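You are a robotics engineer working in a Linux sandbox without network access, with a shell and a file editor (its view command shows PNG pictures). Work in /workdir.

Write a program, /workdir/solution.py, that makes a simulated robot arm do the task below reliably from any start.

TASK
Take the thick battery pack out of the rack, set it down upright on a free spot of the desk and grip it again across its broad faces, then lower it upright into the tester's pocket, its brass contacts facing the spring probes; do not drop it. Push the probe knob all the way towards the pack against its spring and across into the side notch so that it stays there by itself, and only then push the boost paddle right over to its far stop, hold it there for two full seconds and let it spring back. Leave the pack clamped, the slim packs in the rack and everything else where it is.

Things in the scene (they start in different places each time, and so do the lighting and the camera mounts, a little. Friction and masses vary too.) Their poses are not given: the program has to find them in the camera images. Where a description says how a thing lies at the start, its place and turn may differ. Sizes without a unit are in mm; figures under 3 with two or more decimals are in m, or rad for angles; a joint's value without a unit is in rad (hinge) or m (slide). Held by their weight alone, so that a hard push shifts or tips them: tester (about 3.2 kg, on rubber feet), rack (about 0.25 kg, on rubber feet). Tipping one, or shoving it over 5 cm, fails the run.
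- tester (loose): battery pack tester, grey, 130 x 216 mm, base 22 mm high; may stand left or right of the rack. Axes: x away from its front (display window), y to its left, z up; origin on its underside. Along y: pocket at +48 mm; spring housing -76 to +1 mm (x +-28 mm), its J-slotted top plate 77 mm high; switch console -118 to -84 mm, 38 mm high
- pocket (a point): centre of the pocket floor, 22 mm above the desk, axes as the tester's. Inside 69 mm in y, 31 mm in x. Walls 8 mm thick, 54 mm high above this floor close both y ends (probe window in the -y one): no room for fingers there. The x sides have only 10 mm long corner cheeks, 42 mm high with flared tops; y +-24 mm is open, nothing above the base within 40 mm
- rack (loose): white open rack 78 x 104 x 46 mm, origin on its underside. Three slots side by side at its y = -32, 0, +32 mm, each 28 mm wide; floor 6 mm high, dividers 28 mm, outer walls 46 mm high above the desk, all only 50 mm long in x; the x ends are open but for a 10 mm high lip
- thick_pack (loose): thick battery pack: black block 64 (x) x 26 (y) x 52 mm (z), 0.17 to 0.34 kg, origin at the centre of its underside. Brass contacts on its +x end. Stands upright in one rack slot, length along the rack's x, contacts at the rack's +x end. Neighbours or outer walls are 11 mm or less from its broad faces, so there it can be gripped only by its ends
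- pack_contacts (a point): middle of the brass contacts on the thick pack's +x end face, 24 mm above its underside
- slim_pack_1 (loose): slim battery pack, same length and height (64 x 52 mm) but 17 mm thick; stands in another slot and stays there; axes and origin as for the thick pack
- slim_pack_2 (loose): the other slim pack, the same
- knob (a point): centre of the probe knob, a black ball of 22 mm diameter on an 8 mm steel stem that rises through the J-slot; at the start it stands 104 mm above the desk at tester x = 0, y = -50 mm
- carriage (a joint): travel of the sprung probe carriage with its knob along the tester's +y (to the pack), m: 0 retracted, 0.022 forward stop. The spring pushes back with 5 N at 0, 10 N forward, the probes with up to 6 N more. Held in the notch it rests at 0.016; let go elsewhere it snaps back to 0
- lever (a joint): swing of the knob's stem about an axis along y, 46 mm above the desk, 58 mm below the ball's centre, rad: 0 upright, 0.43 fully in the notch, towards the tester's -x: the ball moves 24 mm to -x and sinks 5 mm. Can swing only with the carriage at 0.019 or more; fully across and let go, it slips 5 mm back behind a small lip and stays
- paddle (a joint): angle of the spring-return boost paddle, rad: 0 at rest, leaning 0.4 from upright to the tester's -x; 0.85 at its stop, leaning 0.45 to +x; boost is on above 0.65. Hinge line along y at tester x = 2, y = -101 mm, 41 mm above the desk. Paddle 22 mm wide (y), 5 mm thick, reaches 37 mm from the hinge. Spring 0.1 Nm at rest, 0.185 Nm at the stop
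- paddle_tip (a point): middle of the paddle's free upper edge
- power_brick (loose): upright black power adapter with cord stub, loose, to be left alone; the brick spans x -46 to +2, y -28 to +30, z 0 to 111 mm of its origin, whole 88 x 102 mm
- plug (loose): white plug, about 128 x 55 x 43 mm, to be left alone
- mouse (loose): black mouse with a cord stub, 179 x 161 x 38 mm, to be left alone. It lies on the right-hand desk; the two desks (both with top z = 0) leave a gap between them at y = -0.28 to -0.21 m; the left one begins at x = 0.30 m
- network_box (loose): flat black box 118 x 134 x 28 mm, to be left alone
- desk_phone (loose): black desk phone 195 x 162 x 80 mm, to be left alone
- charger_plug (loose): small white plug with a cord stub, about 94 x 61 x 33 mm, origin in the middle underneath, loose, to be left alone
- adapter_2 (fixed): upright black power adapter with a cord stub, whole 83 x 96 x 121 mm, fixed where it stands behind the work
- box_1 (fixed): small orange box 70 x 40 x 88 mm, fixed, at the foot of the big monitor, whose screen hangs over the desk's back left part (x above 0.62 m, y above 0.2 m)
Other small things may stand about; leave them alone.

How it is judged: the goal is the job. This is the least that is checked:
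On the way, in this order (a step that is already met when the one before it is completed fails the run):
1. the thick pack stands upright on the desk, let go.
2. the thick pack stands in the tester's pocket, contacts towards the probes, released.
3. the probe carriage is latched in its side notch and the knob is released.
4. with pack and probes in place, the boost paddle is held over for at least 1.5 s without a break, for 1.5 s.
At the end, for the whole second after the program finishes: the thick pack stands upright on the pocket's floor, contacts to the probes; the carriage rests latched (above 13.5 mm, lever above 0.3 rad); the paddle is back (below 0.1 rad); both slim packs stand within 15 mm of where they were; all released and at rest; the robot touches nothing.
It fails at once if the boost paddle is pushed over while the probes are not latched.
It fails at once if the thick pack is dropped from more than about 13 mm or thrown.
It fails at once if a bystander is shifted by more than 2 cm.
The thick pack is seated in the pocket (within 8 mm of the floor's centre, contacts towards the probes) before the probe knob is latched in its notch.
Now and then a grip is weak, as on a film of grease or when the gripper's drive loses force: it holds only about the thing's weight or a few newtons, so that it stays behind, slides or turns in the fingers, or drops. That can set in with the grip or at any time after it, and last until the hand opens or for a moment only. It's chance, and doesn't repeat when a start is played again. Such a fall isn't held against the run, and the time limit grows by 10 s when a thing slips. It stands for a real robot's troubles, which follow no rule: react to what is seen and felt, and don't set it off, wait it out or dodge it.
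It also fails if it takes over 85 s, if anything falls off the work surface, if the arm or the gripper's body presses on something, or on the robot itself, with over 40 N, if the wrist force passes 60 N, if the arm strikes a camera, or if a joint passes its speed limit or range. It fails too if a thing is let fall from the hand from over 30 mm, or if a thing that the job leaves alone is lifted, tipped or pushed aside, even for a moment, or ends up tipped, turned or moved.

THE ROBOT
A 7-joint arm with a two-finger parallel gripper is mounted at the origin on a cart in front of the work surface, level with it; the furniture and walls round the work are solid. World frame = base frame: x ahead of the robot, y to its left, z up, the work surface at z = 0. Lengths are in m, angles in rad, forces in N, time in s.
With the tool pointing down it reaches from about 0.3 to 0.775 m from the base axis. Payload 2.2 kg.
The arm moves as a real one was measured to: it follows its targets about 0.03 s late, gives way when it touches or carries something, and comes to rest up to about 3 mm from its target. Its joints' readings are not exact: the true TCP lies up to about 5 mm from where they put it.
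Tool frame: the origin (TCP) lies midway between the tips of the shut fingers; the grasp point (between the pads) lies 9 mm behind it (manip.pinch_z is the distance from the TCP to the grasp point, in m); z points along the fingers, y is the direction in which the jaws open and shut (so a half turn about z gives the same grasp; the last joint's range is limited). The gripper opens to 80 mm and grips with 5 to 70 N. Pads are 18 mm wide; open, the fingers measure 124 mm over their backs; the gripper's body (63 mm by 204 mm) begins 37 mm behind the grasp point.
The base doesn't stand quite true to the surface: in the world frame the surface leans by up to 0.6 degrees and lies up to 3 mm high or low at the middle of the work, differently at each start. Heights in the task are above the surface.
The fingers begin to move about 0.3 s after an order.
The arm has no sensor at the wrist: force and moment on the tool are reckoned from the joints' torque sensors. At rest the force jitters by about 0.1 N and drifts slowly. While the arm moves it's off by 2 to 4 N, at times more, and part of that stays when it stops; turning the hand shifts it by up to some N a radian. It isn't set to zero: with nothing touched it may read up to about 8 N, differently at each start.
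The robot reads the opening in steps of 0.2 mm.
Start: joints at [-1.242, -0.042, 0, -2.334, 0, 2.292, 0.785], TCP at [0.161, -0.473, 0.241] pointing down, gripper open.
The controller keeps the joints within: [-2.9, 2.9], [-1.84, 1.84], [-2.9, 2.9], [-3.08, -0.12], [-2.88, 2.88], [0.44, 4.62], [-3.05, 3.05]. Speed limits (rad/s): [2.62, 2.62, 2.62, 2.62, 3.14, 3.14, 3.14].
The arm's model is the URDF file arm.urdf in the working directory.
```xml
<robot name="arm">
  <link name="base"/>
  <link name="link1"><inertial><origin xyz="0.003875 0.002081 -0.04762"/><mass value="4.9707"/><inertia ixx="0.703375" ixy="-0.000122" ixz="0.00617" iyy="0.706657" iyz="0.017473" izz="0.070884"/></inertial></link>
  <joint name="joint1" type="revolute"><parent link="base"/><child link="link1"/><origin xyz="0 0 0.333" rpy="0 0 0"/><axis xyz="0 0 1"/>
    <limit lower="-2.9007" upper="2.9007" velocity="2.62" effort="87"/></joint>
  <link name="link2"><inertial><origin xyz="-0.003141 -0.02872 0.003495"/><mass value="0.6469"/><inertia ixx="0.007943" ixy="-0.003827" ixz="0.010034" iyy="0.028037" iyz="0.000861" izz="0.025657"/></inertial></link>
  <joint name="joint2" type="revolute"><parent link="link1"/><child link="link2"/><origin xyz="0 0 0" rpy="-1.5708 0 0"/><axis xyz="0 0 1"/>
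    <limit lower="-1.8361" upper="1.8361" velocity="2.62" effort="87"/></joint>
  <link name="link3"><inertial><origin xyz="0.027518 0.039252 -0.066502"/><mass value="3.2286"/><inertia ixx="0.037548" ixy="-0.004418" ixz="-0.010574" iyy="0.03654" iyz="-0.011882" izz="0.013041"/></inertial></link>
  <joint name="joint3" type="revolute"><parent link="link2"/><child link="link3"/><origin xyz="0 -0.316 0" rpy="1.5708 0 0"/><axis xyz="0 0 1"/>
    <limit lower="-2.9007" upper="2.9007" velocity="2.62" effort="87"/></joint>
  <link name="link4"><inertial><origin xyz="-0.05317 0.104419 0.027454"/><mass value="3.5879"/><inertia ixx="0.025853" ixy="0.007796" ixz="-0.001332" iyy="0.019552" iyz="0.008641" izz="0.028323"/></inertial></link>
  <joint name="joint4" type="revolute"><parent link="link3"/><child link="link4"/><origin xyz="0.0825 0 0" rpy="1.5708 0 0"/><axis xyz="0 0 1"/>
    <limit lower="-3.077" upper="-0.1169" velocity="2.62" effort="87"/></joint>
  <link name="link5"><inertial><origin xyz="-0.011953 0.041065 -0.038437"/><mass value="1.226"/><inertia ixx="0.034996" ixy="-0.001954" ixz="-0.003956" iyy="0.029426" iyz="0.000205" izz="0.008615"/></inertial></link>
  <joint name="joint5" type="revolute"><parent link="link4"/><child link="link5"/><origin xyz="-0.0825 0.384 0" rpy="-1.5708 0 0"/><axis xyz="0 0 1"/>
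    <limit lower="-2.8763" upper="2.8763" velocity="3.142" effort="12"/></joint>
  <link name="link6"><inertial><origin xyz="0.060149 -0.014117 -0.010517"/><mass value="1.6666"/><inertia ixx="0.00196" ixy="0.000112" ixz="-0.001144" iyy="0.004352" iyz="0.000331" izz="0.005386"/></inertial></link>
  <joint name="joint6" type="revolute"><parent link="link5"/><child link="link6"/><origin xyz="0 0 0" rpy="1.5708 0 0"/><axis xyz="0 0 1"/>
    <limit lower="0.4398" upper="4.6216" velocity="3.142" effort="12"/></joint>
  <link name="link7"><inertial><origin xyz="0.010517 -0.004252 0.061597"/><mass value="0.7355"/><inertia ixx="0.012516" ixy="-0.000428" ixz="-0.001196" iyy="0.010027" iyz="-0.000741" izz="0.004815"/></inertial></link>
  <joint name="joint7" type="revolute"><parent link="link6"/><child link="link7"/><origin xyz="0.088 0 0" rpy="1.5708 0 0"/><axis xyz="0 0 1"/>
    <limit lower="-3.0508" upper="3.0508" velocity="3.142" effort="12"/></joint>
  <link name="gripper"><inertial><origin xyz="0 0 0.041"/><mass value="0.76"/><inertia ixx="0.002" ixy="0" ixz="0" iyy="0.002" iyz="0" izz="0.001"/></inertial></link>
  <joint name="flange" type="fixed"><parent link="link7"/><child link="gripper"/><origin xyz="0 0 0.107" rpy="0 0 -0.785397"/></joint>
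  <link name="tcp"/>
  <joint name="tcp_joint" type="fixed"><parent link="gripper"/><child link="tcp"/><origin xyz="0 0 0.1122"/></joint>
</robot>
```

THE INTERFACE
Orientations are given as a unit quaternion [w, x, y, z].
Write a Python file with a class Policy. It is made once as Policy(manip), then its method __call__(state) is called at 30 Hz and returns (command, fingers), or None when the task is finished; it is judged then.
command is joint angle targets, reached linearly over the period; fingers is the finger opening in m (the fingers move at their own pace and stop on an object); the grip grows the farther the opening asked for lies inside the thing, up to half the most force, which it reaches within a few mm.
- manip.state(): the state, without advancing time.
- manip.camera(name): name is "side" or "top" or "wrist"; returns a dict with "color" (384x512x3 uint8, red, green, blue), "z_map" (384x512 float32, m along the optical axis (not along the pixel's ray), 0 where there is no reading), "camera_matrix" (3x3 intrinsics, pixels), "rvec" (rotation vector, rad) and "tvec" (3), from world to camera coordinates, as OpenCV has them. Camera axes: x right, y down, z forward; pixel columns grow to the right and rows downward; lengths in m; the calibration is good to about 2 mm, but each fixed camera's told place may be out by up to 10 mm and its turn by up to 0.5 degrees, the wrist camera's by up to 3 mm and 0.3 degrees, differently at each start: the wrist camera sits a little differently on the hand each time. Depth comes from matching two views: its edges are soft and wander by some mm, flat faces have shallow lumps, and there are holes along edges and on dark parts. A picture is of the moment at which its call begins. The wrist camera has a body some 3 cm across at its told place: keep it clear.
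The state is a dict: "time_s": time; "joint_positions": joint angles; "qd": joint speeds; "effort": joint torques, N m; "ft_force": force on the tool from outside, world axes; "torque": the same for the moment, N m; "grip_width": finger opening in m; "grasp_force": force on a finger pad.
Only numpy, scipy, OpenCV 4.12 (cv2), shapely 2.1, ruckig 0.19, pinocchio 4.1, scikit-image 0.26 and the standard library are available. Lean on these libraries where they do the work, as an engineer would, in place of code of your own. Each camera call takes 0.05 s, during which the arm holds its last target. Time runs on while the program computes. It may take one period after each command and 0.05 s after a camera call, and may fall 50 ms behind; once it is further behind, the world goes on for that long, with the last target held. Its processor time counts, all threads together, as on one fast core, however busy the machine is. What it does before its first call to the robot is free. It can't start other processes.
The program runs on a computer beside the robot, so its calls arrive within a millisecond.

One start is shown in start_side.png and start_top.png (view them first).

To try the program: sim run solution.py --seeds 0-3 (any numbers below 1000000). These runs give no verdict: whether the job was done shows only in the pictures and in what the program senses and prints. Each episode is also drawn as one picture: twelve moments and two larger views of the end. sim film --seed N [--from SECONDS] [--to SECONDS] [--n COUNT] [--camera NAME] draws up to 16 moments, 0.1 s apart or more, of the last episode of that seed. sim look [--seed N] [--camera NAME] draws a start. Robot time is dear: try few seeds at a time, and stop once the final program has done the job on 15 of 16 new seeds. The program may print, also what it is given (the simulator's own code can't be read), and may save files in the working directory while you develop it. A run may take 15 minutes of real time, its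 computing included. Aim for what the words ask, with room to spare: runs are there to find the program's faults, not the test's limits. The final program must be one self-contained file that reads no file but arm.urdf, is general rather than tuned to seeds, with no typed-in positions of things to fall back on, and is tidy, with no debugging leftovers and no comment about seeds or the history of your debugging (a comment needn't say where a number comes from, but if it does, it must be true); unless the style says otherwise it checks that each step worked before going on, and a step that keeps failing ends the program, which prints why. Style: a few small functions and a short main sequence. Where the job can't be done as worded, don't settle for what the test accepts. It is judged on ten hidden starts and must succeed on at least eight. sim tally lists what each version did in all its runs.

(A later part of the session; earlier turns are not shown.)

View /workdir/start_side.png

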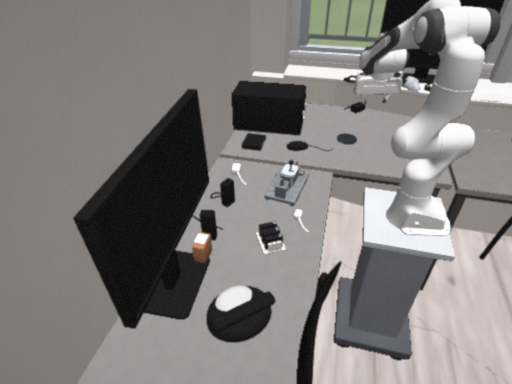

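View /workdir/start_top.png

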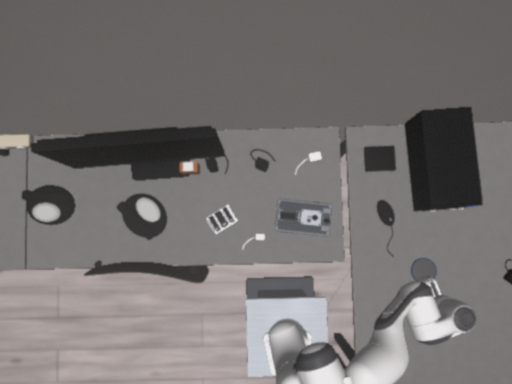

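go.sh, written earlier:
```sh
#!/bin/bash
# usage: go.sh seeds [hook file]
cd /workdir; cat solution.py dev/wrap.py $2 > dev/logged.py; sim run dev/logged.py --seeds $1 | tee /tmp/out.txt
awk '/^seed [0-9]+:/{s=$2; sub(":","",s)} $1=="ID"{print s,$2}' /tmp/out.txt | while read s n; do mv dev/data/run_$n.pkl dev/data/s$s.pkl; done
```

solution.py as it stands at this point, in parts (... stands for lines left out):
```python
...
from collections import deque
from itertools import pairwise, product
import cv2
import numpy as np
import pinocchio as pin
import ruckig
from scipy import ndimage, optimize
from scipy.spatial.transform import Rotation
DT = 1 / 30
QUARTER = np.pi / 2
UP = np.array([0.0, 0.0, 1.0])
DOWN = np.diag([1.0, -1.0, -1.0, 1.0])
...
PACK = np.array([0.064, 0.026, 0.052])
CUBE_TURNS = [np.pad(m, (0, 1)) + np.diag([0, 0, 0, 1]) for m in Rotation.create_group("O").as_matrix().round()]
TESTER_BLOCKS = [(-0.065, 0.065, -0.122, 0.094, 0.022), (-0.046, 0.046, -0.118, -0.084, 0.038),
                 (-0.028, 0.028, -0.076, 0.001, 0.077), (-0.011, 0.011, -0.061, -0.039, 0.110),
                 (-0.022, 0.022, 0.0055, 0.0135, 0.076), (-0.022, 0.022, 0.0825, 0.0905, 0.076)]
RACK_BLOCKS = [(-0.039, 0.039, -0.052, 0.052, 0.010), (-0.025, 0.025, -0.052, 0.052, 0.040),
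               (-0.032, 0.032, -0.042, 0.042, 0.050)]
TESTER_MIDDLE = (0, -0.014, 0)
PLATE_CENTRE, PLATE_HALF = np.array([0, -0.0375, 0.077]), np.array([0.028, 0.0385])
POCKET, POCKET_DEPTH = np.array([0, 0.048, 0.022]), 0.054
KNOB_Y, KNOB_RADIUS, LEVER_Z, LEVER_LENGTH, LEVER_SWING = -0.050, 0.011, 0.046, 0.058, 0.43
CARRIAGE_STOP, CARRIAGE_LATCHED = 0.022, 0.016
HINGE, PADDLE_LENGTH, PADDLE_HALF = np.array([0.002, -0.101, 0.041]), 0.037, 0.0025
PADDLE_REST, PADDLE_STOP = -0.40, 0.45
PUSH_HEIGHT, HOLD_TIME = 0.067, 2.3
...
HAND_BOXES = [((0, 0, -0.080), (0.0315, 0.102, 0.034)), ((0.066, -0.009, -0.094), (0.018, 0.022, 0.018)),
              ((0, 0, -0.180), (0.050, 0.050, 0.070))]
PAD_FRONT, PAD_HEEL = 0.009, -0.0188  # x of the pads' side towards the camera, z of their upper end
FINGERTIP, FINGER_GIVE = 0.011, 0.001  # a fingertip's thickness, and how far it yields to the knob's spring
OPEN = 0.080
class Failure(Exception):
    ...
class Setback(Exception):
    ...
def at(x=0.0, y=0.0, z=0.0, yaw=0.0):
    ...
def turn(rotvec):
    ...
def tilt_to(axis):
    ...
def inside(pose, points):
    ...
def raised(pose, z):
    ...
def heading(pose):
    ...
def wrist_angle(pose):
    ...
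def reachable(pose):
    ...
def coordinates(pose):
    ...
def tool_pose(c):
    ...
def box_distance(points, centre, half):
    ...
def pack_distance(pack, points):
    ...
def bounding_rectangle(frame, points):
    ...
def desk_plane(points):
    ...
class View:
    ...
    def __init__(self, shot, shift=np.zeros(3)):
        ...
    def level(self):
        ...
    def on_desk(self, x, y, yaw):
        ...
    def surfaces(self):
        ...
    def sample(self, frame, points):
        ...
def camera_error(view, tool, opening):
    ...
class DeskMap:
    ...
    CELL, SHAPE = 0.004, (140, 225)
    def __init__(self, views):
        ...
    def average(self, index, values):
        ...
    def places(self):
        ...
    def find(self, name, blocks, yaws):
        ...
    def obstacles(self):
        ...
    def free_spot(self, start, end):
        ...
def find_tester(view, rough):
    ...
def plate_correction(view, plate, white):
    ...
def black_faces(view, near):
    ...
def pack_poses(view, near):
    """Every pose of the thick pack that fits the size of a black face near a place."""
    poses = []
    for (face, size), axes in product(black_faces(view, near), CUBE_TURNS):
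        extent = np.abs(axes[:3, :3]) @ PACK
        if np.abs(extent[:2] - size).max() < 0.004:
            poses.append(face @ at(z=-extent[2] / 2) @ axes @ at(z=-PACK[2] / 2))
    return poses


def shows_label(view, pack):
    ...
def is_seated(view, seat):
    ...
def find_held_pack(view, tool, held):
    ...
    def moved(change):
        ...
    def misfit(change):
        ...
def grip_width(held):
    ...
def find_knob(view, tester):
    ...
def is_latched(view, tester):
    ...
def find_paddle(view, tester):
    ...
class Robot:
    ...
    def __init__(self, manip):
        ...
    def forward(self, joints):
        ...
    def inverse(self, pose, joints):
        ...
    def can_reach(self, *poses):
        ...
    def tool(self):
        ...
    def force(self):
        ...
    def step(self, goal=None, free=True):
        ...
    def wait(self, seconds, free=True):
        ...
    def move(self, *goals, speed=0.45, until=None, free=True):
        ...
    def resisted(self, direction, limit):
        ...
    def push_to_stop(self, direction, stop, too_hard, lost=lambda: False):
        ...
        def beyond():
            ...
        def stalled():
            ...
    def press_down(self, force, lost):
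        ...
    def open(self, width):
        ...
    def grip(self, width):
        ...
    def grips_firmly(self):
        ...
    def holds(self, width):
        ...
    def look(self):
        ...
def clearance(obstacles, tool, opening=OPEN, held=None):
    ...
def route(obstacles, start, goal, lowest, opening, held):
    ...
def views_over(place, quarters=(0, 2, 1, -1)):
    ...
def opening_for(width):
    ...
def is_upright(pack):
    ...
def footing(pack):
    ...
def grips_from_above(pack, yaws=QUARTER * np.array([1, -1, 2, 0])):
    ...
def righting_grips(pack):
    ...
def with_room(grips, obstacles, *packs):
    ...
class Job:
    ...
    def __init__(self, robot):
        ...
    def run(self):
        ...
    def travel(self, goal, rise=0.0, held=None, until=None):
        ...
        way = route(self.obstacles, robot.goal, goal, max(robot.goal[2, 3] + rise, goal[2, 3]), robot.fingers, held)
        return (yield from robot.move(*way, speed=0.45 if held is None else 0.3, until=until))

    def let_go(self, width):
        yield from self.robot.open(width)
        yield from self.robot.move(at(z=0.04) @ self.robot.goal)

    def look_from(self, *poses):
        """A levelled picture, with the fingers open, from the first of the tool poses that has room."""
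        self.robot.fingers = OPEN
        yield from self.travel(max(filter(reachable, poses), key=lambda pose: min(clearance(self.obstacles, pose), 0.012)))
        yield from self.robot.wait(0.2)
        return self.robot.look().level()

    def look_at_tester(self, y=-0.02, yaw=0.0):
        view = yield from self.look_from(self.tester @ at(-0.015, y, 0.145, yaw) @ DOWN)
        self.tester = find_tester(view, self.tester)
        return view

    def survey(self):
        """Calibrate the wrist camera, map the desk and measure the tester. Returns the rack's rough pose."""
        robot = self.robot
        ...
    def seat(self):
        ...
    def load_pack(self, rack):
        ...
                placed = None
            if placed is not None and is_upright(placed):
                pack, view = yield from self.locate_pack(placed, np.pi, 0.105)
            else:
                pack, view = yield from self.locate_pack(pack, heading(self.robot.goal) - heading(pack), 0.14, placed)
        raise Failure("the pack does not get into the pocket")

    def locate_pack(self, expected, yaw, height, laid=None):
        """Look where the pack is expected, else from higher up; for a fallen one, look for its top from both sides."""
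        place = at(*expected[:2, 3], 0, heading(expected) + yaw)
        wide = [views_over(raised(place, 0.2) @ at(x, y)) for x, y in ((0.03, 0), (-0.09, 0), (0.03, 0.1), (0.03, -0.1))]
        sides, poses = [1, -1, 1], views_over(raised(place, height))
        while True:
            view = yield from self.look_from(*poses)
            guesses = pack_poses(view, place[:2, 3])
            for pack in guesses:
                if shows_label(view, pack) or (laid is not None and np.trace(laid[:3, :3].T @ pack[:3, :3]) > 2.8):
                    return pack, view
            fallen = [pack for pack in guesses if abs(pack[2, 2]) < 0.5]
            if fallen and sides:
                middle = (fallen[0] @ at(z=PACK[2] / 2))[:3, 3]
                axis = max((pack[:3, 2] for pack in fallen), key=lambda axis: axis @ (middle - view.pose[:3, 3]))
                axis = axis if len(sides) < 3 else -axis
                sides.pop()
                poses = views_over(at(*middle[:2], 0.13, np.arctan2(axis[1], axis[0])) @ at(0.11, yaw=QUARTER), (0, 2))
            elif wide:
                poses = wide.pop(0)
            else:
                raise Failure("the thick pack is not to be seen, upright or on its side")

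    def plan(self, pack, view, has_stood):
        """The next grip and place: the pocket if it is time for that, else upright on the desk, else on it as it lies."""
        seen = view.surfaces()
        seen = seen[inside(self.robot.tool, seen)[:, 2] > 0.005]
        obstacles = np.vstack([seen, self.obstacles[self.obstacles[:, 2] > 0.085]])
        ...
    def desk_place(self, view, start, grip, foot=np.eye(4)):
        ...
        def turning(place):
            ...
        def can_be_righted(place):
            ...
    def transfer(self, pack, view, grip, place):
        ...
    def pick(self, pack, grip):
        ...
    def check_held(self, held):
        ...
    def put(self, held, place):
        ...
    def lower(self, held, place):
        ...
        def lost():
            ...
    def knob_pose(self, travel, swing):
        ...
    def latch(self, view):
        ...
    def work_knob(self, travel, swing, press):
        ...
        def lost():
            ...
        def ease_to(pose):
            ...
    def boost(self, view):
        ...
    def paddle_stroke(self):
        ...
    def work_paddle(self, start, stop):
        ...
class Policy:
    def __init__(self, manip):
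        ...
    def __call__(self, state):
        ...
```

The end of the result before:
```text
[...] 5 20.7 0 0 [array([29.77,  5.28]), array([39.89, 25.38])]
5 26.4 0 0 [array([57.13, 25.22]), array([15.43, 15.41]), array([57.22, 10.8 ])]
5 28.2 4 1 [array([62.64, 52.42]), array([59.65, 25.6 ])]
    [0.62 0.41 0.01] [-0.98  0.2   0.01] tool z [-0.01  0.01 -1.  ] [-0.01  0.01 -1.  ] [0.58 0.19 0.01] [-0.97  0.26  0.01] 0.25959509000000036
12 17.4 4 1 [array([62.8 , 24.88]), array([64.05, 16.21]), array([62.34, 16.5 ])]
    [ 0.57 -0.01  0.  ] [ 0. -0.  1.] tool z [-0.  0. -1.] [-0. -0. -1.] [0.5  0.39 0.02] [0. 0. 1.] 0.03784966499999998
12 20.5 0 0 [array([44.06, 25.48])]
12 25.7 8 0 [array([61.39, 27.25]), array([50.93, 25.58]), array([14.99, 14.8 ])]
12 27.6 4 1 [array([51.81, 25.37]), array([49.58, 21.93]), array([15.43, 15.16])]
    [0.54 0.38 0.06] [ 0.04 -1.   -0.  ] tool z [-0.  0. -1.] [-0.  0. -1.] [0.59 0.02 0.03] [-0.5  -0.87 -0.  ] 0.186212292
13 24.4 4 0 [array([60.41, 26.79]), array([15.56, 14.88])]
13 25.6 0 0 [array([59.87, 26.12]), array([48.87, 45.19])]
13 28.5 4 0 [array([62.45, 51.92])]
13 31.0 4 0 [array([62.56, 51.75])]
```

```bash
cd /workdir; python - <<'E'
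s=open('solution.py').read()
def rep(a,b):
    global s
    assert s.count(a)==1,(s.count(a),a)
    s=s.replace(a,b)
def between(a,b,new):
    global s
    i=s.index(a); j=s.index(b,i); s=s[:i]+new+s[j:]
rep("        if np.abs(extent[:2] - size).max() < 0.004:\n","        if np.abs(extent[:2] - size).max() < 0.004 and face[2, 3] > view.on_desk(*face[:2, 3], 0)[2, 3] + extent[2] - 0.005:\n")
between("    def locate_pack","    def plan",'''    def locate_pack(self, expected, yaw, height, laid=None):
        """Look where the pack is expected, then all round. A fallen one is looked at from the side to find its top,
        unless it has just been laid down in a known pose."""
        place = at(*expected[:2, 3], height, heading(expected) + yaw)
        around = [raised(place, 0.2) @ at(x, y) for x, y in ((0.03, 0), (-0.09, 0), (0.03, 0.1), (0.03, -0.1))]
        poses = views_over(place)
        for _ in range(7):
            view = yield from self.look_from(*poses)
            guesses = pack_poses(view, place[:2, 3])
            for pack in guesses:
                if shows_label(view, pack) or (laid is not None and np.trace(laid[:3, :3].T @ pack[:3, :3]) > 2.8):
                    return pack, view
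            if fallen := [pack for pack in guesses if abs(pack[2, 2]) < 0.5]:
                middle = (fallen[0] @ at(z=PACK[2] / 2))[:3, 3]
                x, y, _ = max((pack[:3, 2] for pack in fallen), key=lambda top: top @ (middle - view.pose[:3, 3]))
                poses = views_over(at(*middle[:2], 0.135, np.arctan2(y, x)) @ at(0.11, yaw=QUARTER), (0, 2))
            elif around:
                poses = views_over(around.pop(0))
            else:
                break
        raise Failure("the thick pack is not to be seen, upright or on its side")

''')
rep('''    def look_from(self, *poses):
        """A levelled picture, with the fingers open, from the first of the tool poses that has room."""
        self.robot.fingers = OPEN
        yield from self.travel(max(filter(reachable, poses), key=lambda pose: min(clearance(self.obstacles, pose), 0.012)))
''','''    def look_from(self, *poses):
        """A levelled picture, with the fingers open, from the first of the tool poses that has room, or near one."""
        def fitness(pose):
            return min(clearance(self.obstacles, pose), 0.008) if reachable(pose) and self.robot.can_reach(pose) else -1

        nearer = [at(*(-inwards * pose[:2, 3]), 0.03) @ pose for inwards in (0, 0.08, 0.16) for pose in poses]
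        best = next((pose for pose in (*poses, *nearer) if fitness(pose) >= 0.008), None)
        self.robot.fingers = OPEN
        yield from self.travel(max((*poses, *nearer), key=fitness) if best is None else best)
''')
open('solution.py','w').write(s)
E
dev/go.sh 5,12,13,14 dev/hook_drop.py
```

```text
seed 5: ran (37.58 s, 1.97 s of it while the program computed)
  peaks (forces smoothed over 0.04 s; joint_speed as a share of its limit): {'wrist_N': 17.94, 'joint_speed': 0.65}
  printed:
     tester 3.9 moved [-7.5 -0.2  2.7] 3.6 deg knob -0.1 -0.00
     plan 6.4 stood False [ 632.1 -117.3    4.5] up 1.00 grip yaw 1.57 lean 0.00 z 26 to [543.5 195.2   3.4]
     lowered 13.9 True [ 0.2  0.1 -3. ] dF [1.2 1.1 6.2]
     plan 17.3 stood True [542.7 194.9   0.9] up 1.00 grip yaw 3.14 lean 0.00 z 26 to [461.8 430.7  25. ]
     HOOK drop in carry 2 at 22.3
     held moved 22.5 [ 4.1  0.  24.5] -0.303
    Trying again: the pack has slipped out of the fingers.
    Stopped: the thick pack is not to be seen, upright or on its side.
     WEAK at [22.4]
    ID 113669 cam [0.8 0.9 0.9]
seed 12: ran (85.86 s, 3.04 s of it while the program computed)
  peaks (forces smoothed over 0.04 s; joint_speed as a share of its limit): {'wrist_N': 35.66, 'joint_speed': 0.72}
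  printed:
     tester 3.8 moved [ -4.5 -10.1   0.9] -0.6 deg knob 0.0 -0.00
     plan 5.9 stood False [445.5  88.7   7.9] up 1.00 grip yaw 1.57 lean 0.00 z 26 to [571.3  -6.9   1.8]
     lowered 12.8 True [ 0.4 -0.2  0.7] dF [1.9 1.9 6.3]
     plan 16.2 stood True [570.8  -7.5   2.9] up 1.00 grip yaw 3.14 lean 0.00 z 26 to [498.  392.   22.6]
     HOOK drop in carry 2 at 21.2
     held moved 21.4 [-7.8  0.  -3.2] 0.313
    Trying again: the pack has slipped out of the fingers.
     plan 24.4 stood True [630.6 234.6  14.2] up -0.00 grip yaw -0.30 lean 1.57 z 26 to [553.   11.5  15.7]
     lowered 35.8 True [0.  0.  0.3] dF [1.4 1.5 6.9]
     plan 39.0 stood True [552.5  12.4  15.7] up -0.00 grip yaw 3.14 lean 1.57 z 26 to [553.   11.4  15.7]
     held moved 43.1 [ 1.  0. 14.] 0.000
     lowered 44.0 True [-0.6 -9.7 -1.2] dF [1.1 0.7 1.9]
    Trying again: the grip on the pack is weak.
     plan 50.1 stood True [553.1  12.2  17.3] up -0.00 grip yaw 1.57 lean 0.80 z 34 to [571.3  -6.9   4.3]
     lowered 59.8 True [-0.  -0.  -1.9] dF [2.3 1.6 5.7]
     plan 63.0 stood True [569.9  -6.    2.7] up 1.00 grip yaw 3.14 lean 0.00 z 26 to [498.  392.   22.6]
     lowered 71.6 True [-0.5  0.4 -0. ] dF [2.8 2.2 8.9]
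     tester 75.1 moved [0.8 0.9 0.2] -0.0 deg knob -0.1 0.00
     stop True 0.7 mm 16.0 N
     WEAK at [21.3, 42.8]
    ID 090593 cam [ 0.   0.1 -2.3]
seed 13: ran (85.87 s, 1.57 s of it while the program computed)
  peaks (forces smoothed over 0.04 s; joint_speed as a share of its limit): {'wrist_N': 33.81, 'joint_speed': 0.88}
  printed:
     tester 3.6 moved [-21.9  -9.9   2.1] 2.7 deg knob -0.0 -0.00
     plan 5.8 stood False [ 523.6 -108.3    7.1] up 1.00 grip yaw 1.57 lean 0.00 z 26 to [411.2   0.7   2.7]
     lowered 13.2 True [ 0.  -0.2 -1.4] dF [0.8 1.9 2.1]
     plan 16.5 stood True [411.5   1.2   1.5] up 1.00 grip yaw 3.14 lean 0.00 z 26 to [526.5 268.1  24.3]
     HOOK drop in carry 2 at 21.1
     held moved 21.3 [-0.1  0.  16.9] 0.000
    Trying again: the pack has slipped out of the fingers.
     plan 29.2 stood True [308.5 125.8  16. ] up 0.10 grip yaw 3.14 lean 1.57 z 26 to [350.3 279.2  16.1]
     lowered 37.5 True [-0.1 -0.7 -0. ] dF [2.7 2.1 1.6]
     plan 40.4 stood True [350.4 278.1  15.9] up -0.00 grip yaw 1.57 lean 0.80 z 34 to [371.2 276.7   2.7]
     held moved 46.2 [ 2.7  0.  -0.1] 0.000
     lowered 51.3 True [ 0.2  0.  -0.7] dF [0.8 2.2 5.3]
     plan 55.0 stood True [370.8 276.6   2.7] up 1.00 grip yaw 3.14 lean 0.00 z 26 to [526.5 268.1  24.3]
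     lowered 63.1 True [-0.4  0.4 -0.4] dF [1.7 1.3 8.7]
     tester 66.6 moved [ 0.7 -0.4 -0.2] -0.0 deg knob -0.2 0.00
     stop True 0.9 mm 18.7 N
     tester 76.3 moved [ 0. -0.  0.] 0.0 deg knob 15.2 0.43
     stop True -1.1 mm 9.6 N
     WEAK at [21.1]
    ID 128444 cam [-1.2  1.6 -1.9]
seed 14: ran (12.55 s, 0.52 s of it while the program computed)
  peaks (forces smoothed over 0.04 s; joint_speed as a share of its limit): {'wrist_N': 4.34, 'joint_speed': 0.52}
  printed:
     tester 4.0 moved [-4.8 -7.7 -0.1] 2.7 deg knob -0.0 -0.00
     plan 6.6 stood False [ 432.9 -172.7    7.4] up 1.00 grip yaw 1.57 lean 0.00 z 26 to [451.5 205.6   2. ]
     HOOK drop in carry 1 at 11.0
    Stopped: the wrist camera does not show the pack that the fingers feel.
     WEAK at [11.0]
    ID 123319 cam [-2.6  1.  -0.8]
seed 5 drawn, picture: /workdir/pics/film_83_5.png
seed 12 drawn, picture: /workdir/pics/film_83_12.png
seed 13 drawn, picture: /workdir/pics/film_83_13.png
seed 14 drawn, picture: /workdir/pics/film_83_14.png
4 run
```

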